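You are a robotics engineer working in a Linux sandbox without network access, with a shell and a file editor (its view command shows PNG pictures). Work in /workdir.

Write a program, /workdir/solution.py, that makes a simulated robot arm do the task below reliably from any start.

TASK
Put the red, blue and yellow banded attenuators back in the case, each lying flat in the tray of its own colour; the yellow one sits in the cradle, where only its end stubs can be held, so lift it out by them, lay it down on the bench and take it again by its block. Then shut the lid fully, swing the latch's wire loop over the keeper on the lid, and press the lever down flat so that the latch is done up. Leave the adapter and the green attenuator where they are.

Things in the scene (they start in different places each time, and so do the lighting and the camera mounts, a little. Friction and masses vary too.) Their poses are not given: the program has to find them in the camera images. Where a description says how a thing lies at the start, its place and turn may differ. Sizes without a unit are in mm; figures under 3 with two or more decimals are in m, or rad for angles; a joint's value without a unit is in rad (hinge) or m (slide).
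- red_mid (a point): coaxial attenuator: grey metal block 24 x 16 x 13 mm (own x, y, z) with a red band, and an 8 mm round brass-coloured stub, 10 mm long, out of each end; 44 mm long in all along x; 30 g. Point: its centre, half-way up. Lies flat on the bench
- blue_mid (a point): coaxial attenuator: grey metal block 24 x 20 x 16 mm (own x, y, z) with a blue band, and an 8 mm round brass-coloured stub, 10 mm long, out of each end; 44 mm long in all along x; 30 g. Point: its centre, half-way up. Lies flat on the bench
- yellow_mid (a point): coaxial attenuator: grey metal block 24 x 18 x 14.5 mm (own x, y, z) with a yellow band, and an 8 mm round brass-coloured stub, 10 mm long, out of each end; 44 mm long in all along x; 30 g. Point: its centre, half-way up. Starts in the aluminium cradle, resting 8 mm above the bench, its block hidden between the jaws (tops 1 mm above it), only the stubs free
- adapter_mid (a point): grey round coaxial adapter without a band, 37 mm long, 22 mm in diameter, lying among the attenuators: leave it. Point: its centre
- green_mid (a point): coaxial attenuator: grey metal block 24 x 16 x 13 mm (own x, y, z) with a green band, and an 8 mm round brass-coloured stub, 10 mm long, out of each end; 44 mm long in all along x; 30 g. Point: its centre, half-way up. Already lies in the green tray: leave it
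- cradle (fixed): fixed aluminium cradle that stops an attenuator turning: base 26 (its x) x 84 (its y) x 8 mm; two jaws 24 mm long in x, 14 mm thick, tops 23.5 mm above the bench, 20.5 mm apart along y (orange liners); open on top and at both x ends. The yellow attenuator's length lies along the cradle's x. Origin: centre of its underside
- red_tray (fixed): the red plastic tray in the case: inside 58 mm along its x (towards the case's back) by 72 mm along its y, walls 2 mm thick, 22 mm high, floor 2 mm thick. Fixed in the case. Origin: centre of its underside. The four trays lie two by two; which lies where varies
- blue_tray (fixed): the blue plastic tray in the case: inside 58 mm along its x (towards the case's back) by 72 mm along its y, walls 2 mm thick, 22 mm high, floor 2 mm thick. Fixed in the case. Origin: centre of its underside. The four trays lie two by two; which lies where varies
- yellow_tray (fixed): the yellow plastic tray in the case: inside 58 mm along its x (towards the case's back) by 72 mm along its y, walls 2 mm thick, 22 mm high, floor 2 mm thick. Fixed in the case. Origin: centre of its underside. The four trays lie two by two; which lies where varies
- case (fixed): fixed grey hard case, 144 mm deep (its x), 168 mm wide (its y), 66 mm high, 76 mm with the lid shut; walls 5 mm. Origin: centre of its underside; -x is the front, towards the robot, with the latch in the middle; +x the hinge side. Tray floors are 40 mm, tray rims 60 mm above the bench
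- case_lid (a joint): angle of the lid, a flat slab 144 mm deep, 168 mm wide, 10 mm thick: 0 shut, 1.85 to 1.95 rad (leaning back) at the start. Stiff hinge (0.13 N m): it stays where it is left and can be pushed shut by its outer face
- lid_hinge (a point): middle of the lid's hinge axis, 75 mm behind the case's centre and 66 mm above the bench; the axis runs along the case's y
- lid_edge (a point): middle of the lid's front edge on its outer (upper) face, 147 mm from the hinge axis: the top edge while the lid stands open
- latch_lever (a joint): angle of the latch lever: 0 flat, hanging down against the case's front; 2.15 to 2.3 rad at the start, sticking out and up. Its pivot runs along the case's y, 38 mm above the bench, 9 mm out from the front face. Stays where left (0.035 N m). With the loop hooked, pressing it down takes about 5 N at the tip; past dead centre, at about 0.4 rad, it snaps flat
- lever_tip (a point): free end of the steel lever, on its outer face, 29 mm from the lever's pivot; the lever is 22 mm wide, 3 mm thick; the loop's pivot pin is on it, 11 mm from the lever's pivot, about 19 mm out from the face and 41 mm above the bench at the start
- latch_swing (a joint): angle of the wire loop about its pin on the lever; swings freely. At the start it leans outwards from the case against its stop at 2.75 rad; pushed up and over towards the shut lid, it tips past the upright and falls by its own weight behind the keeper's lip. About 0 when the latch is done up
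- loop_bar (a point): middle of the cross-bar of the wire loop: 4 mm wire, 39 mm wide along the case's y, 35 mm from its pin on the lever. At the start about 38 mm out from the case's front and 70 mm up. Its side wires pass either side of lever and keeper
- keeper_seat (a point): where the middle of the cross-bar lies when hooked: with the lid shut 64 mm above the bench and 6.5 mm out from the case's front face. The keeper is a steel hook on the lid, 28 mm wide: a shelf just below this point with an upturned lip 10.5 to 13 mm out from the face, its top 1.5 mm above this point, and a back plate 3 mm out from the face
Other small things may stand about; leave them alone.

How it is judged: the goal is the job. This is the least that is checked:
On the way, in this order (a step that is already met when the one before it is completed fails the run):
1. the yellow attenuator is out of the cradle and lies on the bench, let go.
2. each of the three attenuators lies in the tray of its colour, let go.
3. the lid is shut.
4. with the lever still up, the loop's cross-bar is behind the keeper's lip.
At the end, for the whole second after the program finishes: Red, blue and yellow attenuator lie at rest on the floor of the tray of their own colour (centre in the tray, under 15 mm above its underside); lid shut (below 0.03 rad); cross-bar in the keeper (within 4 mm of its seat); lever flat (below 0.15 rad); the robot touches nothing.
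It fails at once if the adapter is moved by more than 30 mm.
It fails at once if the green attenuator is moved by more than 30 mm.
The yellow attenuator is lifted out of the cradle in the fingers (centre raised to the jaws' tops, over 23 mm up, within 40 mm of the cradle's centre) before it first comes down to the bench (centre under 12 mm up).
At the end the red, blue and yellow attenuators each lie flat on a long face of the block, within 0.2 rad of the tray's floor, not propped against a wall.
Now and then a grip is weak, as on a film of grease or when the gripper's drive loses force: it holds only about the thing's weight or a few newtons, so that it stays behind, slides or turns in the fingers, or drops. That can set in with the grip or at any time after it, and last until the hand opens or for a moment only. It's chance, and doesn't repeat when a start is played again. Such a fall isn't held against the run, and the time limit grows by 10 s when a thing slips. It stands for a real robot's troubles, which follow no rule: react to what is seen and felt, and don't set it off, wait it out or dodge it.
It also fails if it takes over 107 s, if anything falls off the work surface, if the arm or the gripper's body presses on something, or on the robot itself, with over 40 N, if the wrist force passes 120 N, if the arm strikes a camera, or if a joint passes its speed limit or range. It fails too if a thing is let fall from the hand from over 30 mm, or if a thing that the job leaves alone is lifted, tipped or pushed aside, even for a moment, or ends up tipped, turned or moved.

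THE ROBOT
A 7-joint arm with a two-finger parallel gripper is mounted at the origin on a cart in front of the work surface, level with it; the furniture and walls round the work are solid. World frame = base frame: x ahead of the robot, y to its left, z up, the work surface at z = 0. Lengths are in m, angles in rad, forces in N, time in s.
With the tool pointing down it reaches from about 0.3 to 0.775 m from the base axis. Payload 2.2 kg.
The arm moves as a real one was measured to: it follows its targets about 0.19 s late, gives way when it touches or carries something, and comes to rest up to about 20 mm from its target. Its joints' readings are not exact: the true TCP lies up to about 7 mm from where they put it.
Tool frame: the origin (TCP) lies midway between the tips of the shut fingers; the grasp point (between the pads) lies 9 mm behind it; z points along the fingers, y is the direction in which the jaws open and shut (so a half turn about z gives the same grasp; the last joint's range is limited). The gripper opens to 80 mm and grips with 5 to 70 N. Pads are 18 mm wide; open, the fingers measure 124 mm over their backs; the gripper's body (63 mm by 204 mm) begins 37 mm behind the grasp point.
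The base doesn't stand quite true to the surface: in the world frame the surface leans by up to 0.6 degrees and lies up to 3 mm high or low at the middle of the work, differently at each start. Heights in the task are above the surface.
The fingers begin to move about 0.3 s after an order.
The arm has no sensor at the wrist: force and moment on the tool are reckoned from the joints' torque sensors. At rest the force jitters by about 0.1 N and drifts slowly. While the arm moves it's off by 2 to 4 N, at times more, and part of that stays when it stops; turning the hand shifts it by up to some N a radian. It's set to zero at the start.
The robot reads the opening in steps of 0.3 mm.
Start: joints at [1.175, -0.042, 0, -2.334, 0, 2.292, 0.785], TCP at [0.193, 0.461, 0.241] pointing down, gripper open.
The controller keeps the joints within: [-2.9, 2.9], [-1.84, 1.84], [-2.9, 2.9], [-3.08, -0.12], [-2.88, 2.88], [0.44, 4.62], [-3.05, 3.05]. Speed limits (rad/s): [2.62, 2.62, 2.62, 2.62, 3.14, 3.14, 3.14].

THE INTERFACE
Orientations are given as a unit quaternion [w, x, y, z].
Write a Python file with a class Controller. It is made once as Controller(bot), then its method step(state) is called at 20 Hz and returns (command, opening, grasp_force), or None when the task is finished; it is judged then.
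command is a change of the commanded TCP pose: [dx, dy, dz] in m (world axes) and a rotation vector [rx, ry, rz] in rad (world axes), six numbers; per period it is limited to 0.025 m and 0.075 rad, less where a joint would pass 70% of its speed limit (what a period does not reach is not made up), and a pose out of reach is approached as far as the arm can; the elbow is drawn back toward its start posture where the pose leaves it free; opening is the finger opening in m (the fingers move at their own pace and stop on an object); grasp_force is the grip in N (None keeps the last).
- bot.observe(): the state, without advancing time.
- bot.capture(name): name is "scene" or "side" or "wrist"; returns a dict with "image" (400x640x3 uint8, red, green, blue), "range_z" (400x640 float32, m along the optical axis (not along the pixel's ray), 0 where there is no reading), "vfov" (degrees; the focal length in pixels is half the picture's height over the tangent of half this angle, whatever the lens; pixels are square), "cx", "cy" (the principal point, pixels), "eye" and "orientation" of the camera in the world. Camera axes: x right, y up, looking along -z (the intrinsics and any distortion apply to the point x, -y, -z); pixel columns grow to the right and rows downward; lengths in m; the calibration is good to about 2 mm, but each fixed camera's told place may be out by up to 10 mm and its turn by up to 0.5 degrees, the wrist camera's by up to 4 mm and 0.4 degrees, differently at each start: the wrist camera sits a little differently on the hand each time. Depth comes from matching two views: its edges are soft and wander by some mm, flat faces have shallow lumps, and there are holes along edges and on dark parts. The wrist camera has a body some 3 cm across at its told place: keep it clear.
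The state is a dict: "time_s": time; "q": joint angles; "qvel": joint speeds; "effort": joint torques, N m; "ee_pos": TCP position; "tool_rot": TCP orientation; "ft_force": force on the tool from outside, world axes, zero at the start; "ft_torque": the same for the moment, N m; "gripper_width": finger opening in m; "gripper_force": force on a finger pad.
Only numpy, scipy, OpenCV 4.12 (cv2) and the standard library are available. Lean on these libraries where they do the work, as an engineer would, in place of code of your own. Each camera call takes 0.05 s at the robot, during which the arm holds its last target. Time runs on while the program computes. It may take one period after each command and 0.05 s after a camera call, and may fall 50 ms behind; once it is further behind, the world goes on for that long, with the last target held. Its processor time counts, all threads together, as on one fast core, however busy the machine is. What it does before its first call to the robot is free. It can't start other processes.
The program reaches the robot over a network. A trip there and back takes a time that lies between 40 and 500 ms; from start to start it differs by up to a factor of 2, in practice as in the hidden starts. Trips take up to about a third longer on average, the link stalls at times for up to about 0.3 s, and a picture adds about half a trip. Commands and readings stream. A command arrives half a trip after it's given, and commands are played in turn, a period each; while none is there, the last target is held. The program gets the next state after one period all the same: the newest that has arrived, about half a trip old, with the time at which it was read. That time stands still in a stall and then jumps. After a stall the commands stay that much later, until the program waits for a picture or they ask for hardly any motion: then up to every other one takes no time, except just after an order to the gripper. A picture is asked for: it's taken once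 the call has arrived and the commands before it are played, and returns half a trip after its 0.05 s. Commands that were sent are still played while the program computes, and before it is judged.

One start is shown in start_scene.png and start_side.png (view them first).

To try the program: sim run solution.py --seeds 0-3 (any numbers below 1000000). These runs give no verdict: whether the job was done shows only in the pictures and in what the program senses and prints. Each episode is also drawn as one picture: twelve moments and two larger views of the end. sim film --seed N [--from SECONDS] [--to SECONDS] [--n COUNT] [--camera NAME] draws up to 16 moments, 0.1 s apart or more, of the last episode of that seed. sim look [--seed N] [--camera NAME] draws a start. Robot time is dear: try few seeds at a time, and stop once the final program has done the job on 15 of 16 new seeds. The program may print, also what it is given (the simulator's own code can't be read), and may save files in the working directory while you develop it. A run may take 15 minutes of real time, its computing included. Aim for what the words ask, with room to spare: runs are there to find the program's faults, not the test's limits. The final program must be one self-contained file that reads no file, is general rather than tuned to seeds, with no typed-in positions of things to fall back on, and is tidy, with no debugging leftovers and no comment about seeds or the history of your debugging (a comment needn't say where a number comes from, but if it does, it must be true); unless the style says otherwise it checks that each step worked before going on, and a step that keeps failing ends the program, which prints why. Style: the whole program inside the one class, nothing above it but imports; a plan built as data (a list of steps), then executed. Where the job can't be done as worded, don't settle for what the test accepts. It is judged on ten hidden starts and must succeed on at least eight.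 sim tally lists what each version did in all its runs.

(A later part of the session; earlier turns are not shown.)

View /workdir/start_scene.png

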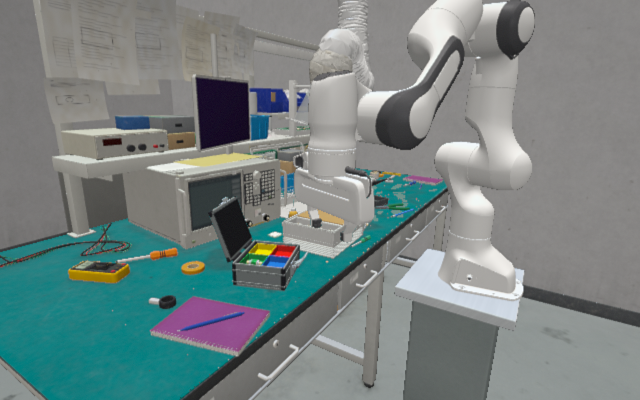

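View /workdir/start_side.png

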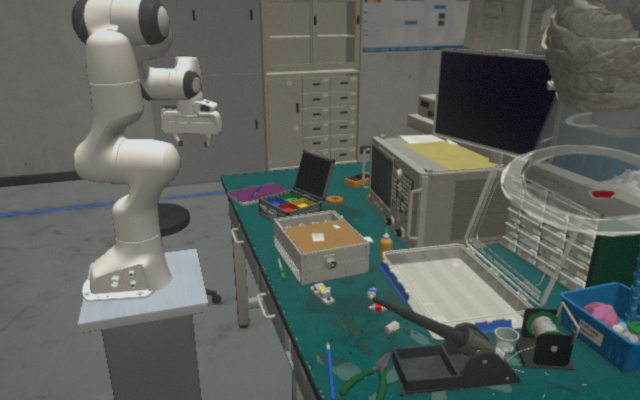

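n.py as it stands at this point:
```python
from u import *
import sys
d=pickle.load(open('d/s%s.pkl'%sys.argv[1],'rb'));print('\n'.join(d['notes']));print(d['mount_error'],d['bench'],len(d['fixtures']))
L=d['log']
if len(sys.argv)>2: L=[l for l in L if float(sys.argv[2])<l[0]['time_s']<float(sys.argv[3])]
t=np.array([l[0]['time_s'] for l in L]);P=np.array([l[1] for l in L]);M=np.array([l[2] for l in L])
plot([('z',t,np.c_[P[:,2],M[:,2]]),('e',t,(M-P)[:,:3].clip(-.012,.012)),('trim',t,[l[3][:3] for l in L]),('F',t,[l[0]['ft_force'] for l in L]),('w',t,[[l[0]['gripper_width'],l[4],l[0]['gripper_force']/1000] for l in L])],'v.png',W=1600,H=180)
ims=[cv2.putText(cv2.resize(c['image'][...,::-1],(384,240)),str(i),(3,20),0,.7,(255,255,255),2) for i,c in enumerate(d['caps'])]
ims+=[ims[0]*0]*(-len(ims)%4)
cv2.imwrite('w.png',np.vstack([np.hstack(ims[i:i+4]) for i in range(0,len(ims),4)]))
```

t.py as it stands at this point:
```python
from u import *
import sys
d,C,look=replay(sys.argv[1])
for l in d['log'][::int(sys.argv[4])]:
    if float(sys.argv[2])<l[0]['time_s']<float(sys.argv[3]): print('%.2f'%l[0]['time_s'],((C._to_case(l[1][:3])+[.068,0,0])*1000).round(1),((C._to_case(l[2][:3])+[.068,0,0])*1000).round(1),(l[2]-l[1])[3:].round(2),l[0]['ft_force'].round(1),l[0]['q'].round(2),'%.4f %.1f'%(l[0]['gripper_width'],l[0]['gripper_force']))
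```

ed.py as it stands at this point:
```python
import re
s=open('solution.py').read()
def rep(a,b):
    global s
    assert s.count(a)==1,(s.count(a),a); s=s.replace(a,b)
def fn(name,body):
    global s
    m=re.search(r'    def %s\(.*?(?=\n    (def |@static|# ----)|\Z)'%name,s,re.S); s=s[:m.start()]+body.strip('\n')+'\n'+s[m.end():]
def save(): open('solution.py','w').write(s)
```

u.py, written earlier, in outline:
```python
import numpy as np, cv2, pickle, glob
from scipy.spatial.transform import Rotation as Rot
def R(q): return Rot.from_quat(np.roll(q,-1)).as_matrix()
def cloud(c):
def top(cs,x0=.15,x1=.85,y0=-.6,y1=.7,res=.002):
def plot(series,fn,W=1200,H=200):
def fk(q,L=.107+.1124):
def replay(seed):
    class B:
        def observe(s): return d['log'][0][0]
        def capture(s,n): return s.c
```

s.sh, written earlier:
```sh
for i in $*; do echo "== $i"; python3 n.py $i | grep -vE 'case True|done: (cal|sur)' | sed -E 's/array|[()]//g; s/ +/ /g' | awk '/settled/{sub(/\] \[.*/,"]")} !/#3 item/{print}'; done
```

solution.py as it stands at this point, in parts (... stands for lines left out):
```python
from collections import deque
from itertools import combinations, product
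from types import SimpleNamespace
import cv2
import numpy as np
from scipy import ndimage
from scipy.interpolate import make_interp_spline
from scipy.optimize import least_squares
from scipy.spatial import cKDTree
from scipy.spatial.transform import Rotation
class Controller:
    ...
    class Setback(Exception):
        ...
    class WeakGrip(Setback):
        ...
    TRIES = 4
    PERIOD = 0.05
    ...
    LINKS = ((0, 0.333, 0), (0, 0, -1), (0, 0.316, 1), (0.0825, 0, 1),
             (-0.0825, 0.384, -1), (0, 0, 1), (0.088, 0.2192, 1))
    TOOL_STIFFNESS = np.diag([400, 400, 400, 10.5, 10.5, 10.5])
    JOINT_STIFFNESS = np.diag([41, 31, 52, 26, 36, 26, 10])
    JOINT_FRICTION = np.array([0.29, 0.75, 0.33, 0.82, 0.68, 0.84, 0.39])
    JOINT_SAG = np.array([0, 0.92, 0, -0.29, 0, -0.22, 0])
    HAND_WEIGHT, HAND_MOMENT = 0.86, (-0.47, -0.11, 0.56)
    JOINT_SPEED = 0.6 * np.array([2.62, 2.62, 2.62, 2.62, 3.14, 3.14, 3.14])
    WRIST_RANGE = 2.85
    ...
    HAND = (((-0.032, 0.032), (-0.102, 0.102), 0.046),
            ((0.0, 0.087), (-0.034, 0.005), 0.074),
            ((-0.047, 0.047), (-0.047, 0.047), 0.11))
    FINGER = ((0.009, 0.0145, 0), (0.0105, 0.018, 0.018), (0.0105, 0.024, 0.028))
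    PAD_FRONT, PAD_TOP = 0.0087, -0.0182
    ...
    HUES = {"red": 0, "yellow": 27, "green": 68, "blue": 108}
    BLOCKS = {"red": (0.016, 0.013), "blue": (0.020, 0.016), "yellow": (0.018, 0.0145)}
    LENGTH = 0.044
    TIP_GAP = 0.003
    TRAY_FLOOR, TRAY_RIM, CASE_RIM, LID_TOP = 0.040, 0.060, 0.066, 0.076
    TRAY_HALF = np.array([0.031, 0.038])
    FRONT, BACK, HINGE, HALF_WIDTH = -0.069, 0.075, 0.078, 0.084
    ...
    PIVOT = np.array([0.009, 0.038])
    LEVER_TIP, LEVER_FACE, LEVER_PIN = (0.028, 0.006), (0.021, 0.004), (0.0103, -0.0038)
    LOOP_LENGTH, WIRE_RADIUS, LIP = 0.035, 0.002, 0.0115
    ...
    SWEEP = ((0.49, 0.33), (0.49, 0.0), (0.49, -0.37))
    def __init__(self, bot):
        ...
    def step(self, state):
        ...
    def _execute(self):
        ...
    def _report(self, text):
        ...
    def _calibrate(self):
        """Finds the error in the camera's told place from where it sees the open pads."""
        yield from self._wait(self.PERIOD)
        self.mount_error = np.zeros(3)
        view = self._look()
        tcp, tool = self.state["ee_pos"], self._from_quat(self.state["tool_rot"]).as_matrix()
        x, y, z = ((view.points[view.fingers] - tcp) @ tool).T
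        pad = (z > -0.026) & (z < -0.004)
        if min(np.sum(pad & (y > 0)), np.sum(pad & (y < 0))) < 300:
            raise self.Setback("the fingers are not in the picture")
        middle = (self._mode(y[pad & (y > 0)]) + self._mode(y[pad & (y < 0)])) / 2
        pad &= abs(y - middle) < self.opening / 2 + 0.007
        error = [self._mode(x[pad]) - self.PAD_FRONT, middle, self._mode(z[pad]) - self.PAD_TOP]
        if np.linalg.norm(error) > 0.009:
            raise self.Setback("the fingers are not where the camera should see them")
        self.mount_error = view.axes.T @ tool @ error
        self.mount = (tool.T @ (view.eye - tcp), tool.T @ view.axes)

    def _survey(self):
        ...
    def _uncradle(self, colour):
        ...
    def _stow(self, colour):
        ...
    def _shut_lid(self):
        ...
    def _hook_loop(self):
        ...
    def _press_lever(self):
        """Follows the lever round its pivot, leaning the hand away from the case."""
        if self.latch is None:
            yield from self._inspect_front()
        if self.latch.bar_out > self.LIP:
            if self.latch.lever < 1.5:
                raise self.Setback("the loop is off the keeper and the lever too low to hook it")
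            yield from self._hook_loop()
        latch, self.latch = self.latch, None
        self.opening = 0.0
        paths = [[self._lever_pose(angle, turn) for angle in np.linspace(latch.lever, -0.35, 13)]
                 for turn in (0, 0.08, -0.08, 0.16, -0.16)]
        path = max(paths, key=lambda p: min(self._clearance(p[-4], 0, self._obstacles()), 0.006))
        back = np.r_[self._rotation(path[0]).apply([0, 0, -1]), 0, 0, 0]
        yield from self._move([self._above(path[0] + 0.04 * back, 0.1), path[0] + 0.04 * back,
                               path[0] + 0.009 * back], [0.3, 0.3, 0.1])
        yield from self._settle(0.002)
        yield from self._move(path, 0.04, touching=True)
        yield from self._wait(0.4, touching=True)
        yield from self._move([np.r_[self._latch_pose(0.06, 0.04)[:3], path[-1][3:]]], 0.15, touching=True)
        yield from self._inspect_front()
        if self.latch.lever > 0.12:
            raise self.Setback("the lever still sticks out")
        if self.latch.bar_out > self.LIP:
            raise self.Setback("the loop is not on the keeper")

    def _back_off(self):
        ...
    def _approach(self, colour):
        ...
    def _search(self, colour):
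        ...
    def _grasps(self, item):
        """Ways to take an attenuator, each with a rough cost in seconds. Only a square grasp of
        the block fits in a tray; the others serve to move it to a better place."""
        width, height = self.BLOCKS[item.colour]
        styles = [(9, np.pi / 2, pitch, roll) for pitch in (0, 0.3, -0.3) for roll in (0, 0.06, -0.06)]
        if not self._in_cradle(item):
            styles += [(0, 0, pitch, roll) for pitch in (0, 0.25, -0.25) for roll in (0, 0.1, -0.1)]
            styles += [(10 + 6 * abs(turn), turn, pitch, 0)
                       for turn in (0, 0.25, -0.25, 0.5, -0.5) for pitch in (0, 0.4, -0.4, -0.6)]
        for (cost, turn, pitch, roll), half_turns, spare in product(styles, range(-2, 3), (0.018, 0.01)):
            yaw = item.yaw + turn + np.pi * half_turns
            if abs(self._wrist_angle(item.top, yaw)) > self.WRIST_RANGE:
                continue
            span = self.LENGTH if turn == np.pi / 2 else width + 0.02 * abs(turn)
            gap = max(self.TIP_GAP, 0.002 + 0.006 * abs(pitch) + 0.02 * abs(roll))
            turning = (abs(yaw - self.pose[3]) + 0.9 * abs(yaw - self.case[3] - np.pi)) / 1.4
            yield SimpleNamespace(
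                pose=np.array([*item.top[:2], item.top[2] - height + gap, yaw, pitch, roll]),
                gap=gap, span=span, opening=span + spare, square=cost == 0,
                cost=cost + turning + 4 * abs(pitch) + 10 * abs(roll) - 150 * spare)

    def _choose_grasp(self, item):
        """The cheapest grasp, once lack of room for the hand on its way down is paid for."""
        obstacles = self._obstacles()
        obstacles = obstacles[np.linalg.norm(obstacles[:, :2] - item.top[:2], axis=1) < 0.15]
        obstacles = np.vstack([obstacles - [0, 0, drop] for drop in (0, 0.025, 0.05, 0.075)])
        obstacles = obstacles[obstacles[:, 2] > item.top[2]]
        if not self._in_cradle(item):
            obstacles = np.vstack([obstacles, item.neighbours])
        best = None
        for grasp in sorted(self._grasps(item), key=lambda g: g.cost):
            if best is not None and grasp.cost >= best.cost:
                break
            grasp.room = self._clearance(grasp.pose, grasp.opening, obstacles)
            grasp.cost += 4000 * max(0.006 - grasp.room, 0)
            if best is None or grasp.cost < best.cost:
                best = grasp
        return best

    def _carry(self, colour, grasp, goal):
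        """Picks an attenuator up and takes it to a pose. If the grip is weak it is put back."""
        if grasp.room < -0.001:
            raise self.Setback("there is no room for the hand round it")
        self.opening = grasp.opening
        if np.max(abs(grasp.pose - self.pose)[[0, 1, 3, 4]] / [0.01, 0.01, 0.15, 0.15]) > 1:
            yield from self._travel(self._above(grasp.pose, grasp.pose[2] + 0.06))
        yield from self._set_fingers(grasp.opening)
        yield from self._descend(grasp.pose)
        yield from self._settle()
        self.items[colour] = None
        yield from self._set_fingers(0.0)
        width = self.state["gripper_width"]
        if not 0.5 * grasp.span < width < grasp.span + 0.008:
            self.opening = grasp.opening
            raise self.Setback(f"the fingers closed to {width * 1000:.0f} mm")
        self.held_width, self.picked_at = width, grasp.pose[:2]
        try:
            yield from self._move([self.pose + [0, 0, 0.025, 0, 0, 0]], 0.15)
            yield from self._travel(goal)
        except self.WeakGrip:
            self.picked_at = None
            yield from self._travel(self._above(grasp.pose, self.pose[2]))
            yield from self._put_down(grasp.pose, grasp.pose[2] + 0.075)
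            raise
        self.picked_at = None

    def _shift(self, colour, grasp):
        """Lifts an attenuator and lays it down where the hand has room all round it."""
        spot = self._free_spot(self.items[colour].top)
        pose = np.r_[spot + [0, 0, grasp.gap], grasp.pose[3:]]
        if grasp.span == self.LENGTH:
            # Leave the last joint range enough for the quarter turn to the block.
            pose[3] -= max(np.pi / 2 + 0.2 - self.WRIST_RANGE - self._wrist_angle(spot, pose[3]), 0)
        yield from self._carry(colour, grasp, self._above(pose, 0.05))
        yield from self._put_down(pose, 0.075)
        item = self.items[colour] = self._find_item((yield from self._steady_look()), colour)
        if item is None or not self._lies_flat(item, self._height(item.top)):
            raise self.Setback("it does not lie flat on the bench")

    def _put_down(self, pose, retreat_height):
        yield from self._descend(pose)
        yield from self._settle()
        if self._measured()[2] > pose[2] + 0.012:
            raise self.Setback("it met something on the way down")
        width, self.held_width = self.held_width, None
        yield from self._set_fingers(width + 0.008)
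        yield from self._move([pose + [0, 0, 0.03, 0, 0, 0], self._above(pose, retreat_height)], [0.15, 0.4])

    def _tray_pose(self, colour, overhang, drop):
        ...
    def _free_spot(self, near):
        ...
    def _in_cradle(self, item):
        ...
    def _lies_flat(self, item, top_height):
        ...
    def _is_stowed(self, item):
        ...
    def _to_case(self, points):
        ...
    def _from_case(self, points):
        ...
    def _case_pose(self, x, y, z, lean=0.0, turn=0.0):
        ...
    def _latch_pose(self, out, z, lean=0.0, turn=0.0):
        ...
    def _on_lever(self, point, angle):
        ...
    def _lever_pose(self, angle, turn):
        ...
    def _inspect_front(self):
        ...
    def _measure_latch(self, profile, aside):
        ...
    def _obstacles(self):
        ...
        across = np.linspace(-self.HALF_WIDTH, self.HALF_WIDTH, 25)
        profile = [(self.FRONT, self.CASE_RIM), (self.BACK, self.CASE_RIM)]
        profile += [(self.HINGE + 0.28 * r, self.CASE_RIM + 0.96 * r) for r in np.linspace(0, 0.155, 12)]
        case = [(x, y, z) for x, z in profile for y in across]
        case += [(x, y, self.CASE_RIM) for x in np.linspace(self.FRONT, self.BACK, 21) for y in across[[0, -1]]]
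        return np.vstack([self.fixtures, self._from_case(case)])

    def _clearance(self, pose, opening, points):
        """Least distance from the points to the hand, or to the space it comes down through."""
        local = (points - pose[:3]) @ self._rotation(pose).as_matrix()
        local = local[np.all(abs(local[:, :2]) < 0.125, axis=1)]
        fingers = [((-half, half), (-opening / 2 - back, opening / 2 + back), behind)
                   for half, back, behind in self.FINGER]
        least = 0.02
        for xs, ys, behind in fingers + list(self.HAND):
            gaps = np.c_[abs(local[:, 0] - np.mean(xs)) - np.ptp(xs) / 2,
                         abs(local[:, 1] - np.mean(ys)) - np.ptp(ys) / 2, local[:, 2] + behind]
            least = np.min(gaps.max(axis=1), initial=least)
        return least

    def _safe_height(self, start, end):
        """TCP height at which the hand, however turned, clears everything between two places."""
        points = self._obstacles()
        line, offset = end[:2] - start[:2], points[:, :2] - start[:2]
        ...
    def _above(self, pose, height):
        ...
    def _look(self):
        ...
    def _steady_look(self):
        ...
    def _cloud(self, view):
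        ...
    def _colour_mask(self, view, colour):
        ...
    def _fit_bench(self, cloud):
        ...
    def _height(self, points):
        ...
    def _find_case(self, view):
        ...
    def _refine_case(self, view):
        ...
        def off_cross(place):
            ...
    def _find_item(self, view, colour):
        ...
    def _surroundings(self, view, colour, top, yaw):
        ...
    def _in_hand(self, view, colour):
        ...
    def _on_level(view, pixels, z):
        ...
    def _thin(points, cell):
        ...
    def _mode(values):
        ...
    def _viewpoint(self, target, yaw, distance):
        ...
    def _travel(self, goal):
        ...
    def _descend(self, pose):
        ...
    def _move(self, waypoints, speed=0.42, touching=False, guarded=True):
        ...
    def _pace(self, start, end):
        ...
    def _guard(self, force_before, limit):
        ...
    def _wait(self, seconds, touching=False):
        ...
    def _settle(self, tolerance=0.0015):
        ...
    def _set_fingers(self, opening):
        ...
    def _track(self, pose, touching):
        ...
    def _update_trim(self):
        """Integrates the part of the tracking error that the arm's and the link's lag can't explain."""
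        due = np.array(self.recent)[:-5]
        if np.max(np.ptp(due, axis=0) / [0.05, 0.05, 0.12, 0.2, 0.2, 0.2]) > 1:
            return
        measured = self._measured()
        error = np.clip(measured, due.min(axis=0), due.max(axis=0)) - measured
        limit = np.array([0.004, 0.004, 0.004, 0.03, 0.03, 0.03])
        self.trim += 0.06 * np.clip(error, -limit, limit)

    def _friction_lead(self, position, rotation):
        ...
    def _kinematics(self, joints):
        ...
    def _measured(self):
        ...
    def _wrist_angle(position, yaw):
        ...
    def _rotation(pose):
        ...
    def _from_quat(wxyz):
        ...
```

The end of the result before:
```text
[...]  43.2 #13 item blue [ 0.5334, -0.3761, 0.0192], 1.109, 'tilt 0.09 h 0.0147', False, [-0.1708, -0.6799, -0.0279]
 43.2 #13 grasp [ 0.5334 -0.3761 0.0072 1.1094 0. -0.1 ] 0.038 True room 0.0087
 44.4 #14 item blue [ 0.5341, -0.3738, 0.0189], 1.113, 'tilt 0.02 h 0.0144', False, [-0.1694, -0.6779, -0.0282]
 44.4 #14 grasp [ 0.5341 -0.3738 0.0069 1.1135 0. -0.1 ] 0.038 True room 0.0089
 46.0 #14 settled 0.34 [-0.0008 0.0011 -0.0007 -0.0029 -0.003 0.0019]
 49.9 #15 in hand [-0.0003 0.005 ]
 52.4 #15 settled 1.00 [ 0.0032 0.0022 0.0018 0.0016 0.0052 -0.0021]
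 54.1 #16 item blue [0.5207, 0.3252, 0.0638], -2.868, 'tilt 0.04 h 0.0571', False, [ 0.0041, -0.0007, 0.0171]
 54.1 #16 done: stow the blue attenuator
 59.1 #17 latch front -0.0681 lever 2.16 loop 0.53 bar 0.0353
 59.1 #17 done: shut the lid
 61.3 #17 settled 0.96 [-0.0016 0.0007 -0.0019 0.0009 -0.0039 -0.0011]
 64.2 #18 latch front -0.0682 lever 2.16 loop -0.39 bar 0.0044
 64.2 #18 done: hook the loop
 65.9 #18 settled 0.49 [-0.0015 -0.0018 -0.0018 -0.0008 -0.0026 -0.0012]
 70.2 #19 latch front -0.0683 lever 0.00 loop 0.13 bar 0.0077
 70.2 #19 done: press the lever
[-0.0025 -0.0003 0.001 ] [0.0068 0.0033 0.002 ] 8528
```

```bash
cd /workdir; python3 n.py 5 >/dev/null; cp v.png v1.png;  python3 n.py 7 36 71 >/dev/null; python3 -c "
import cv2,numpy as np
cv2.imwrite('v.png',np.vstack([cv2.imread('v1.png')[360:720],cv2.imread('v.png')]))"; python3 t.py 7 65.5 69.5 4 | cut -c1-150; python3 t.py 7 41 42.2 2| cut -c1-150
```

View /workdir/v.png

View /workdir/pics/film_18_7.png

```text
65.69 [-31.4  -0.7  67.3] [-36.1  -2.9  69.1] [-0. -0. -0.] [-6.5 -0.7 -0.4] [ 0.55  0.25  0.01 -2.66  0.    3.16 -2.08] 0.0005 0.0
65.88 [-31.4  -0.7  67.3] [-33.9  -2.2  65.3] [-0. -0. -0.] [-5.5 -0.2 -1.2] [ 0.55  0.26  0.01 -2.65  0.    3.17 -2.08] 0.0005 0.0
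66.07 [-30.7  -0.5  64.5] [-32.4  -1.8  65.9] [-0. -0. -0.] [-6.4 -0.7 -0.3] [ 0.55  0.26  0.01 -2.64  0.    3.17 -2.08] 0.0005 0.0
66.30 [-30.9  -0.1  58.1] [-32.2  -1.6  66.1] [-0. -0. -0.] [-6.2 -0.8 -0.6] [ 0.55  0.26  0.01 -2.64  0.    3.17 -2.08] 0.0005 0.0
66.48 [-34.2  -0.   51.2] [-32.3  -1.5  65.3] [-0.   -0.02  0.  ] [-5.5 -1.3  0.7] [ 0.55  0.27  0.01 -2.64  0.    3.17 -2.08] 0.0005 0.0
66.69 [-36.9  -0.   43.8] [-32.4  -1.3  60.5] [-0.   -0.04  0.01] [-5.6 -1.   0.4] [ 0.55  0.28  0.01 -2.64  0.    3.19 -2.08] 0.0005 0.0
66.89 [-37.4  -0.   36. ] [-35.3  -1.   56. ] [-0.   -0.05  0.01] [-6.1 -0.8  1.6] [ 0.55  0.3   0.01 -2.66  0.    3.25 -2.08] 0.0005 0.6
67.09 [-36.2  -0.   28.1] [-39.1  -1.   49.9] [-0.   -0.05  0.01] [-8.6 -2.3  2.6] [ 0.56  0.33  0.01 -2.68  0.    3.32 -2.08] 0.0005 1.8
67.30 [-32.9  -0.   21.1] [-42.2  -0.8  40.5] [ 0.   -0.06  0.01] [-8.4 -2.8  1.7] [ 0.56  0.37  0.01 -2.69 -0.    3.4  -2.08] 0.0005 1.2
67.50 [-27.1  -0.   16. ] [-41.9  -0.6  31.4] [ 0.   -0.06  0.01] [-7.1 -1.1  0.8] [ 0.56  0.41  0.01 -2.68 -0.01  3.47 -2.08] 0.0005 0.7
67.70 [-19.6  -0.   13.7] [-38.4  -0.5  23.6] [ 0.01 -0.03  0.  ] [-7.1 -3.1  0.7] [ 0.56  0.46  0.01 -2.67 -0.01  3.54 -2.08] 0.0005 1.0
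67.90 [-14.6   0.   13.3] [-33.6  -0.3  17.2] [ 0.01 -0.01 -0.  ] [-8.4 -2.2  0.1] [ 0.56  0.49  0.   -2.66 -0.01  3.58 -2.09] 0.0005 1.5
68.10 [-13.7  -0.   13.4] [-26.5  -0.   13. ] [ 0.01 -0.01 -0.  ] [-7.5 -1.4 -1.3] [ 0.56  0.52 -0.   -2.63 -0.01  3.57 -2.09] 0.0005 0.9
68.30 [-13.7  -0.   13.4] [-22.3   0.   11.3] [ 0.01 -0.01  0.  ] [-15.6  -5.9   7.1] [ 0.56  0.52 -0.   -2.62 -0.01  3.56 -2.09] 0.0005 5.0
68.49 [-16.5   0.   15. ] [-22.3   0.   11.3] [ 0.01 -0.01  0.  ] [-15.6  -6.3   7.7] [ 0.56  0.52 -0.   -2.62 -0.01  3.56 -2.09] 0.0005 5.1
68.69 [-33.3   0.   24.5] [-22.3   0.   11.3] [ 0.01 -0.01  0.  ] [-15.5  -6.4   7.8] [ 0.56  0.52 -0.   -2.62 -0.01  3.56 -2.09] 0.0005 5.1
68.90 [-54.1   0.   36.5] [-23.1  -0.1  12.3] [ 0.01 -0.01  0.  ] [-6.3 -1.1 -1.9] [ 0.56  0.52 -0.   -2.62 -0.01  3.57 -2.09] 0.0005 0.2
69.09 [-60.2   0.   40. ] [-29.7   0.4  17.8] [ 0.  0. -0.] [-4.4 -1.8 -1.5] [ 0.57  0.5  -0.   -2.65 -0.    3.59 -2.09] 0.0005 0.0
69.30 [-58.    0.   65.6] [-49.    2.1  29.4] [ 0.01  0.02 -0.01] [-6.7 -1.3  0.1] [ 0.59  0.45 -0.   -2.72  0.02  3.6  -2.09] 0.0005 0.0
41.07 [ -78.6 -632.7    0.5] [ -77.9 -634.7   -1.3] [0.   0.01 0.  ] [-0.5 -1.  -0.6] [-0.48  0.75 -0.12 -1.88  0.22  2.72 -1.09] 0.0339 0.0
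41.16 [ -78.6 -632.7    0.5] [ -77.9 -634.8   -1.4] [-0.    0.01 -0.  ] [-0.4 -1.3  0. ] [-0.49  0.75 -0.12 -1.88  0.21  2.72 -1.08] 0.0256 0.0
41.27 [ -78.6 -632.7    0.5] [ -77.7 -634.9   -1.3] [-0.    0.01 -0.  ] [ 0.  -0.9  0.3] [-0.49  0.75 -0.11 -1.88  0.2   2.72 -1.08] 0.0201 29.4
41.36 [ -78.6 -632.7    3.8] [ -77.7 -634.9   -1.4] [-0.    0.01 -0.  ] [-0.9 -0.6  0.9] [-0.5   0.75 -0.11 -1.88  0.2   2.72 -1.07] 0.0201 29.5
41.48 [ -78.6 -632.7   10. ] [ -77.7 -635.    -1.5] [-0.    0.01 -0.  ] [-0.2 -0.5  1. ] [-0.5   0.75 -0.1  -1.88  0.19  2.72 -1.07] 0.0201 2.3
41.57 [ -78.6 -632.7   20.3] [ -77.6 -635.    -1.6] [-0.    0.01 -0.  ] [-1.2  0.   0.7] [-0.51  0.75 -0.1  -1.88  0.18  2.72 -1.07] 0.0201 2.0
41.67 [ -78.6 -632.7   30.7] [ -77.5 -635.1   -1.4] [-0.    0.01 -0.  ] [-1.  -0.2 -0.1] [-0.51  0.75 -0.1  -1.88  0.18  2.72 -1.06] 0.0201 2.0
41.77 [ -78.6 -632.7   41.1] [ -76.8 -635.9    1. ] [-0.  0. -0.] [-0.2  0.2 -1.5] [-0.52  0.75 -0.09 -1.88  0.17  2.72 -1.06] 0.0201 2.0
41.87 [ -78.6 -632.7   41.4] [ -76.3 -637.1    5.9] [-0.    0.   -0.01] [-0.7 -0.3 -1.2] [-0.52  0.74 -0.09 -1.88  0.16  2.72 -1.05] 0.0201 2.0
41.95 [ -78.6 -632.7   35.5] [ -75.3 -638.3   13. ] [-0.    0.01 -0.01] [-1.  -0.8  0.1] [-0.52  0.72 -0.09 -1.88  0.16  2.7  -1.05] 0.0151 0.0
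42.08 [ -78.6 -632.7   44.5] [ -73.5 -639.2   27.1] [ 0.    0.01 -0.01] [-1.5 -1.1  0.5] [-0.52  0.7  -0.09 -1.89  0.15  2.68 -1.04] 0.0013 0.0
42.17 [ -78.6 -632.7   61. ] [ -72.6 -639.6   38. ] [-0.    0.01 -0.01] [-0.6 -0.8  1.3] [-0.52  0.67 -0.09 -1.89  0.14  2.67 -1.04] 0.0005 0.0
```

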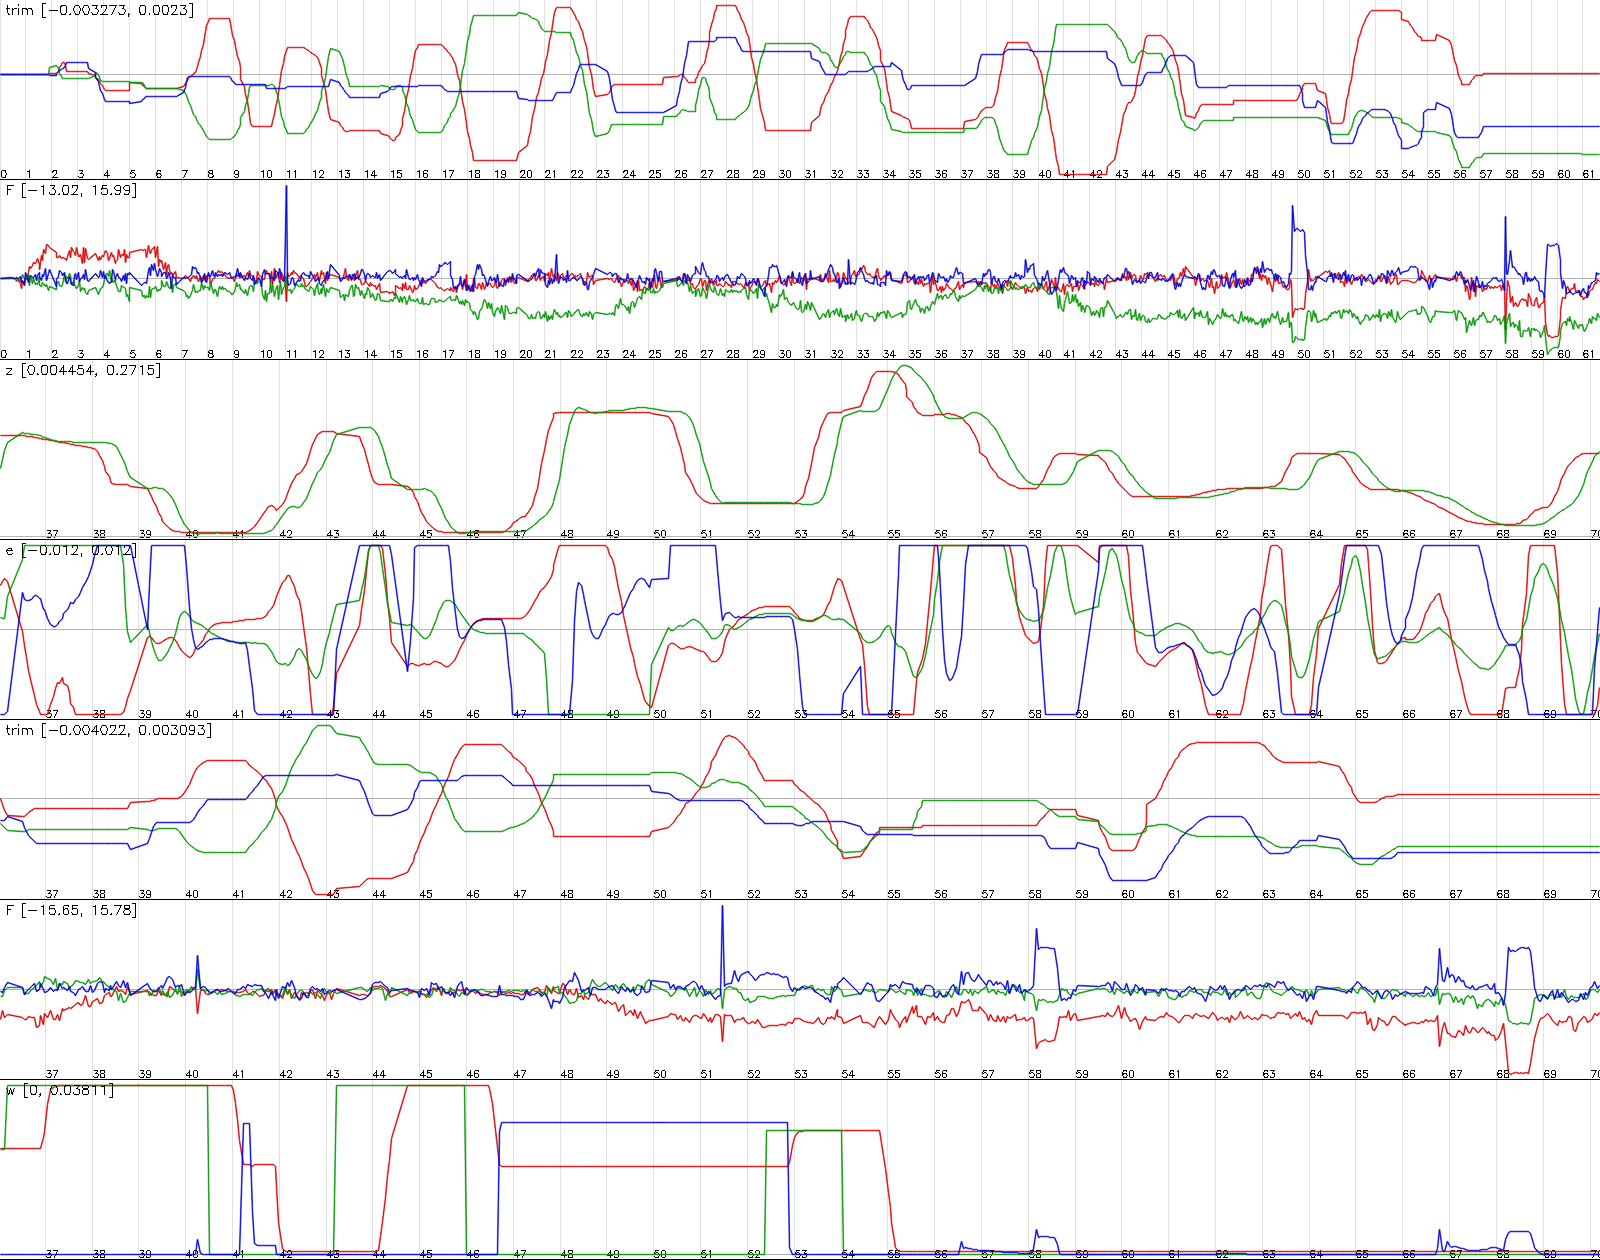

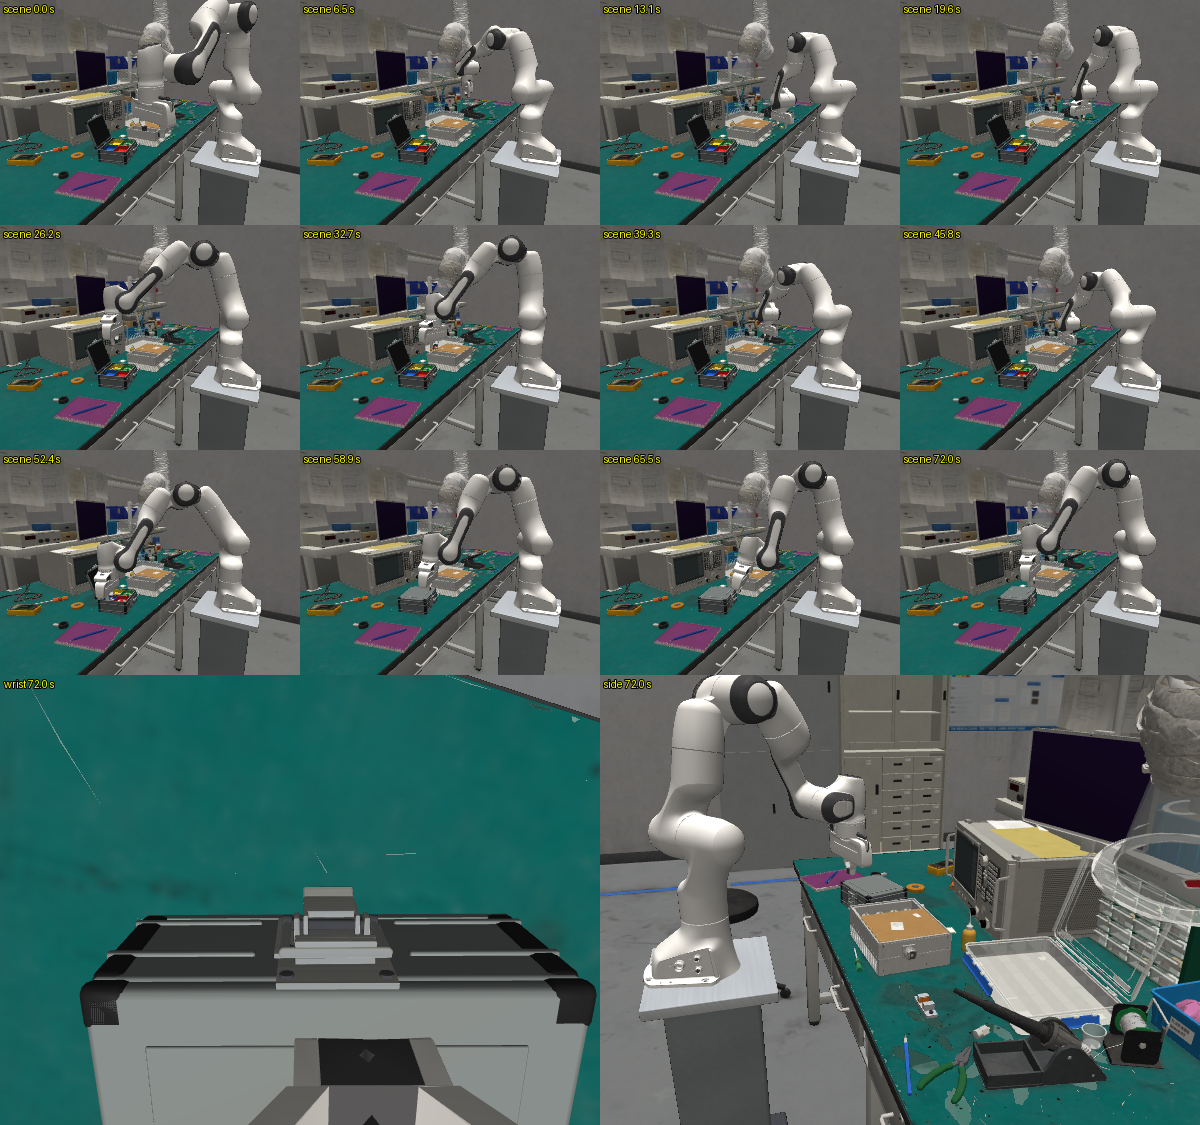

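```bash
cd /workdir; cat > e4.py <<'E'
from ed import *
rep("tool.T @ (view.eye - tcp), tool","tool.T @ (view.eye - tcp) - error, tool")
rep("[0.05, 0.05, 0.12, 0.2, 0.2, 0.2]","[0.035, 0.035, 0.035, 0.15, 0.15, 0.15]")
fn('_descend','''
    def _descend(self, pose, tight):
        """Comes down onto a pose; if room is tight, lines up just above the neighbours first."""
        over = np.r_[pose[:2], min(self.pose[2], pose[2] + 0.025), pose[3:]]
        if tight:
            yield from self._move([over], 0.3)
            yield from self._settle(0.0025)
        yield from self._move([over, pose + [0, 0, 0.005, 0, 0, 0], pose], [0.25, 0.07, 0.025])
        yield from self._settle()
''')
rep('''        yield from self._descend(grasp.pose)
        yield from self._settle()
''','''        yield from self._descend(grasp.pose, grasp.room < 0.008 or grasp.opening - grasp.span < 0.015)
''')
rep('''        yield from self._descend(pose)
        yield from self._settle()
        if self._measured()[2] > pose[2] + 0.012:
            raise self.Setback("it met something on the way down")
''','''        yield from self._descend(pose + [0, 0, 0.003, 0, 0, 0], tight)
        if self._measured()[2] > pose[2] + 0.014:
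            raise self.Setback("it met something on the way down")
        yield from self._move([pose], 0.02, touching=True)
''')
rep("pose, retreat_height):","pose, retreat_height, tight=True):")
rep("self._put_down(pose, 0.075)","self._put_down(pose, 0.075, tight=False)")
rep("latch.lever, -0.35, 13","latch.lever, -0.28, 13")
save()
E
python3 e4.py; cat > mc.py <<'E'
from u import *
from types import SimpleNamespace as N
d,C,look=replay(5);v=look(3);P=C._cloud(v);h=C._height(P)
P=P[(h>.005)&~((P[:,0]>.33)&(P[:,0]<.598)&(P[:,1]<-.17)&(P[:,1]>-.468)&(h<.028))]
rng=np.random.default_rng(0);C.pose=np.array([.45,.3,.16,3.4,0,0]);im=np.full((800,1300,3),255,np.uint8)
px=lambda p:(int((-.1-p[1])*2600),int((.68-p[0])*2600))
for p in P: cv2.circle(im,px(p),2,(190,190,190),-1)
r=[]
for k in range(300):
    c=['red','blue'][k%2];t=np.array([rng.uniform(.46,.578),rng.uniform(-.452,-.2),0]);t[2]=C.BLOCKS[c][1]-C._height(t);a=rng.uniform(0,np.pi)
    it=N(colour=c,top=t,yaw=a,neighbours=C._thin(P[(abs(P[:,:2]-t[:2])<.075).all(1)],.003));g=C._choose_grasp(it);r.append((g.room,g.square))
    e=.008*np.array([np.cos(a),np.sin(a),0]);cv2.line(im,px(t-e),px(t+e),(0,0,255) if g.room<-.001 else (0,160,255) if g.room<.003 else (0,160,0) if g.square else (255,0,0),3)
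r=np.array(r);print((r[:,0]<-.001).mean(),(r[:,0]<.003).mean(),r[:,1].mean(),np.sort(r[:,0])[:25]);cv2.imwrite('v.png',im)
E
python3 mc.py
```

View /workdir/v.png

```text
0.043333333333333335 0.07666666666666666 0.7433333333333333 [-0.0064 -0.0062 -0.006  -0.0055 -0.0036 -0.0032 -0.003  -0.0024 -0.002  -0.002  -0.0018 -0.0012 -0.0011 -0.0004  0.0003  0.0005  0.0007  0.0009  0.001
  0.0017  0.0019  0.0022  0.0024  0.0033  0.0038]
```

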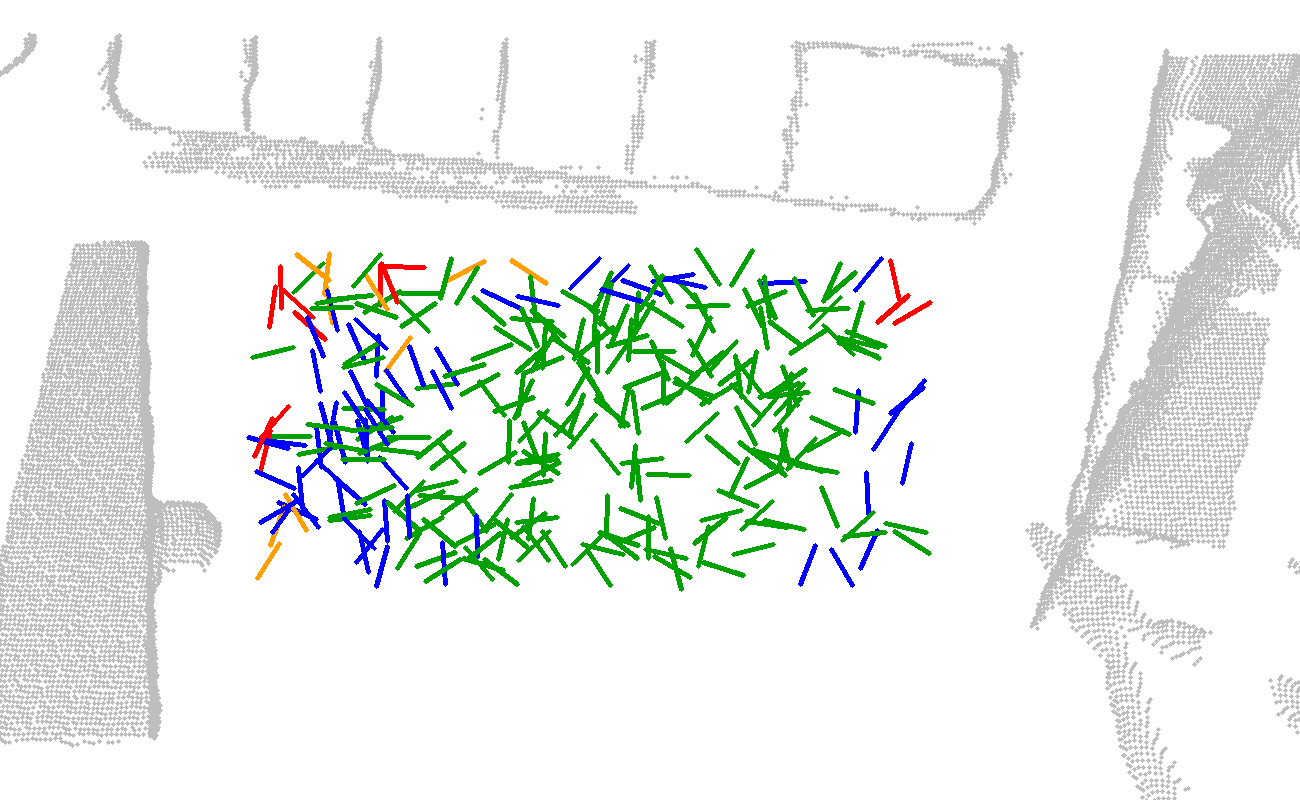

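```bash
cd /workdir; cat > e5.py <<'E'
from ed import *
rep('''        styles = [(9, np.pi / 2, pitch, roll) for pitch in (0, 0.3, -0.3) for roll in (0, 0.06, -0.06)]
        if not self._in_cradle(item):
            styles += [(0, 0, pitch, roll) for pitch in (0, 0.25, -0.25) for roll in (0, 0.1, -0.1)]
            styles += [(10 + 6 * abs(turn), turn, pitch, 0)
                       for turn in (0, 0.25, -0.25, 0.5, -0.5) for pitch in (0, 0.4, -0.4, -0.6)]
''','''        styles = list(product([9], [np.pi / 2], (0, 0.3, -0.3), (0, 0.06, -0.06)))
        if not self._in_cradle(item):
            styles += product([0], [0], (0, 0.25, -0.25), (0, 0.1, -0.1))
            for turn in (0, 0.25, -0.25, 0.45, -0.45, 0.65, -0.65):
                styles += product([10 + 8 * abs(turn)], [turn], (0, 0.35, -0.35, -0.6), (0, 0.13, -0.13))
''')
rep('''        obstacles = obstacles[obstacles[:, 2] > item.top[2]]
''','''        obstacles = self._thin(obstacles[obstacles[:, 2] > item.top[2] + 0.01], 0.005)
''')
rep("grasp.room < -0.001","grasp.room < -0.003")
fn('_clearance','''
    def _clearance(self, pose, opening, points):
        """Least distance, up to 20 mm, from the points to the hand or the space behind it."""
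        x, y, z = self._rotation(pose).as_matrix().T @ (points - pose[:3]).T
        fingers = tuple(((-half, half), (-opening / 2 - back, opening / 2 + back), behind)
                        for half, back, behind in self.FINGER)
        least = 0.02
        for (x0, x1), (y0, y1), behind in fingers + self.HAND:
            beside = np.maximum(np.maximum(x0 - x, x - x1), np.maximum(y0 - y, y - y1))
            least = np.maximum(beside, z + behind).min(initial=least)
        return least
''')
save()
E
python3 e5.py; time python3 mc.py
cat > inj.txt <<'E'
Dbg=Controller
class Controller(Dbg):
    todo=None;n=0
    def _stow(s,c):
        s.cur=c; yield from Dbg._stow(s,c)
    def step(s,st):
        r=Dbg.step(s,st)
        if s.todo is None: s.todo=dict(DROPS); del s.plan[6:]
        c=getattr(s,'cur',None)
        if r and s.held_width and c in s.todo:
            y=s.todo[c]
            if s.pose[1]>(y if y<.5 else s.case[1]+y-1): s.n=4; del s.todo[c]; s.note('INJECT',c,s.pose)
        if s.n and r: s.n-=1; return r[0],.04,r[2]
        return r
E
cat > gi.sh <<'E'
(cat solution.py dbg.txt inj.txt; echo "DROPS=$2") > devi.py
sim run devi.py --seeds $1 > out.txt; cat out.txt | grep -v 'd/r_'
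awk '/^seed [0-9]+:/{s=$2;sub(":","",s)} /d\/r_/{system("mv "$1" d/s"s".pkl 2>/dev/null")}' out.txt
E
sh gi.sh 8-9 "dict(yellow=-.08,red=.88,blue=-.24)"; sh s.sh 8 9
```

```text
0.013333333333333334 0.043333333333333335 0.73 [-0.003  -0.0027 -0.002  -0.0011 -0.0006 -0.0004  0.0007  0.0009  0.0017  0.0023  0.0025  0.0026  0.0027  0.0033  0.0034  0.0035  0.0038  0.0038  0.0039
  0.004   0.004   0.004   0.0041  0.0042  0.0043]
seed 8: ran (41.85 s, 0.08 s of it while the program computed)
  peaks (forces smoothed over 0.04 s; joint_speed as a share of its limit): {'wrist_N': 2.83, 'joint_speed': 0.45}
  printed:
     23.0 s  could not stow the yellow attenuator: it slipped out of the fingers
     28.7 s  could not stow the yellow attenuator: it is nowhere in sight
     35.5 s  could not stow the yellow attenuator: it is not where it was last seen
     39.6 s  could not stow the yellow attenuator: it is not where it was last seen
     40.4 s  giving up after 4 tries to stow the yellow attenuator: it is not where it was last seen
seed 9: ran (42.06 s, 0.46 s of it while the program computed)
  peaks (forces smoothed over 0.04 s; joint_speed as a share of its limit): {'wrist_N': 16.26, 'joint_speed': 0.61}
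  printed:
     21.2 s  could not stow the yellow attenuator: it slipped out of the fingers
     28.8 s  could not stow the yellow attenuator: the fingers closed to 41 mm
     36.4 s  could not stow the yellow attenuator: the fingers closed to 41 mm
     39.9 s  could not stow the yellow attenuator: there is no room for the hand round it
     40.6 s  giving up after 4 tries to stow the yellow attenuator: there is no room for the hand round it
seed 8 drawn, picture: /workdir/pics/film_20_8.png
seed 9 drawn, picture: /workdir/pics/film_20_9.png
2 run
== 8
 5.2 #3 grasp [ 0.3948 -0.2837 0.013 1.3957 0. 0. ] 0.062 False room 0.0200
 7.2 #4 item yellow [ 0.3952, -0.2809, 0.0253], 2.998, 'tilt 0.02 h 0.0224', True, [-0.3865, -0.4634, -0.0149]
 7.2 #4 grasp [ 0.3952 -0.2809 0.0138 1.4273 0. 0. ] 0.062 False room 0.0200
 8.8 #4 settled 0.38 [-0.0015 -0.0006 0.0008 0.0042 0.0005 0.0056]
 12.2 #4 settled 0.57 [-0.0014 0. -0.0014 -0.0002 -0.0004 0.0024]
 14.5 #5 item yellow [ 0.4654, -0.3036, 0.0174], 2.852, 'tilt 0.03 h 0.0142', False, [-0.335 , -0.5162, -0.0228]
 14.5 #5 done: lay the yellow attenuator on the bench
 14.5 #5 grasp [ 0.4654 -0.3036 0.0059 2.8515 0. 0. ] 0.036 True room 0.0139
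 16.7 #6 item yellow [ 0.4646, -0.304 , 0.0171], 2.85, 'tilt 0.01 h 0.0139', False, [-0.336 , -0.5162, -0.0232]
 16.7 #6 grasp [ 0.4646 -0.304 0.0056 2.8505 0. 0. ] 0.036 True room 0.0145
 18.6 #6 settled 0.55 [-0.0011 0.0013 -0.0002 0.0008 -0.0031 -0.0038]
 21.0 #6 INJECT yellow [ 0.4865 -0.0655 0.19 3.1524 0. 0. ]
 22.5 #7 in hand [-0.012 0.003]
 23.0 #7 could not stow the yellow attenuator: it slipped out of the fingers
 24.2 #8 item yellow None
 25.3 #9 item yellow None
 27.0 #10 item yellow None
 28.7 #11 item yellow None
 28.7 #11 could not stow the yellow attenuator: it is nowhere in sight
 31.5 #12 item yellow None
 32.5 #13 item yellow None
 34.1 #14 item yellow [ 0.4064, -0.1128, 0.0907], 1.321, 'tilt 0.02 h 0.0888', True, [-0.3008, -0.3202, 0.0504]
 34.1 #14 grasp [ 0.4064 -0.1128 0.0792 2.8922 0. 0. ] 0.062 False room 0.0200
 35.5 #15 item yellow None
 35.5 #15 could not stow the yellow attenuator: it is not where it was last seen
 36.9 #16 item yellow None
 38.2 #17 item yellow [ 0.4174, -0.1322, 0.0912], 0.907, 'tilt 0.08 h 0.0891', True, [-0.3004, -0.3425, 0.0509]
 38.2 #17 grasp [ 0.4174 -0.1322 0.0797 2.4777 0. 0. ] 0.062 False room 0.0200
 39.6 #18 item yellow None
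 39.6 #18 could not stow the yellow attenuator: it is not where it was last seen
 40.4 #18 giving up after 4 tries to stow the yellow attenuator: it is not where it was last seen
[-0.0027 -0.0016 0. ] [ 0.001 -0.0061 0.0008] 9009
== 9
 5.0 #3 grasp [ 0.4693 -0.2942 0.0138 1.3623 0. 0. ] 0.062 False room 0.0200
 6.9 #4 item yellow [ 0.4677, -0.2902, 0.026 ], 2.979, 'tilt 0.05 h 0.0223', True, [-0.3252, -0.4947, -0.0148]
 6.9 #4 grasp [ 0.4677 -0.2902 0.0145 1.4079 0. 0. ] 0.062 False room 0.0200
 8.6 #4 settled 0.34 [-0.0015 -0.0001 0.0004 -0.0015 -0.0028 0.0046]
 11.9 #4 settled 0.60 [-0.0013 0.0008 0.0001 -0.0078 0.001 0.0019]
 14.0 #5 item yellow [ 0.3842, -0.3082, 0.0182], 2.744, 'tilt 0.04 h 0.0148', False, [-0.4075, -0.4716, -0.0225]
 14.0 #5 done: lay the yellow attenuator on the bench
 14.0 #5 grasp [ 0.3842 -0.3082 0.0067 2.7443 0. 0. ] 0.036 True room 0.0200
 16.0 #6 item yellow [ 0.383 , -0.3093, 0.0181], 2.752, 'tilt 0.03 h 0.0146', False, [-0.4091, -0.4721, -0.0227]
 16.0 #6 grasp [ 0.383 -0.3093 0.0066 2.7516 0. 0. ] 0.036 True room 0.0200
 17.8 #6 settled 0.46 [-0.0013 0.0009 0.0002 -0.0003 -0.0051 -0.0044]
 20.2 #6 INJECT yellow [ 0.4372 -0.0755 0.1906 3.0882 -0. -0. ]
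 21.2 #6 could not stow the yellow attenuator: it slipped out of the fingers
 22.7 #7 item yellow [0.4383, 0.0411, 0.0878], 2.499, 'tilt 0.19 h 0.0870', False, [-0.1965, -0.188 , 0.047 ]
 22.7 #7 grasp [0.4383 0.0411 0.0763 1.8493 0. 0. ] 0.049 False room -0.0026
 24.9 #8 item yellow [0.4392, 0.0438, 0.0866], 2.487, 'tilt 0.72 h 0.0858', False, [-0.1944, -0.1861, 0.0458]
 24.9 #8 grasp [ 0.4392 0.0438 0.0788 1.837 0.35 -0.13 ] 0.041 False room -0.0012
 27.0 #8 settled 0.60 [-0.0007 -0.0025 -0.0011 0.0022 -0.0036 0.0088]
 28.8 #8 settled 1.00 [-0.0002 -0.0001 0.0085 -0.0021 0.0077 -0.0047]
 28.8 #8 could not stow the yellow attenuator: the fingers closed to 41 mm
 31.1 #9 item yellow [0.4394, 0.0438, 0.0868], 2.507, 'tilt 0.84 h 0.0860', False, [-0.1943, -0.1862, 0.046 ]
 31.1 #9 grasp [ 0.4394 0.0438 0.0769 1.8572 0. -0.13 ] 0.041 False room -0.0013
 32.3 #10 item yellow [0.439 , 0.0448, 0.0868], 2.498, 'tilt 0.70 h 0.0860', False, [-0.1941, -0.1851, 0.046 ]
 32.3 #10 grasp [ 0.439 0.0448 0.079 1.8483 0.35 -0.13 ] 0.041 False room -0.0012
 34.5 #10 settled 0.70 [ 0.0008 -0.0003 -0.0024 0.0022 -0.0031 0.0078]
 36.3 #10 settled 1.00 [-0.0003 -0.0023 0.0094 -0.0003 0.0098 -0.0024]
 36.4 #10 could not stow the yellow attenuator: the fingers closed to 41 mm
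 38.6 #11 item yellow [0.4393, 0.044 , 0.0866], 2.523, 'tilt 0.96 h 0.0858', False, [-0.1942, -0.186 , 0.0458]
 38.6 #11 grasp [ 0.4393 0.044 0.0788 1.8726 0.35 -0.13 ] 0.041 False room -0.0013
 39.9 #12 item yellow [0.4391, 0.0466, 0.0866], 2.573, 'tilt 1.15 h 0.0858', False, [-0.1931, -0.1835, 0.0458]
 39.9 #12 grasp [0.4391 0.0466 0.0761 2.5727 0. 0.1 ] 0.027999999999999997 True room -0.0065
 39.9 #12 could not stow the yellow attenuator: there is no room for the hand round it
 40.6 #12 giving up after 4 tries to stow the yellow attenuator: there is no room for the hand round it
[ 0.0004 -0.0008 0.0007] [ 0.0035 -0.0082 -0.0004] 8442

real	0m4.310s
user	0m4.482s
sys	0m0.210s
```

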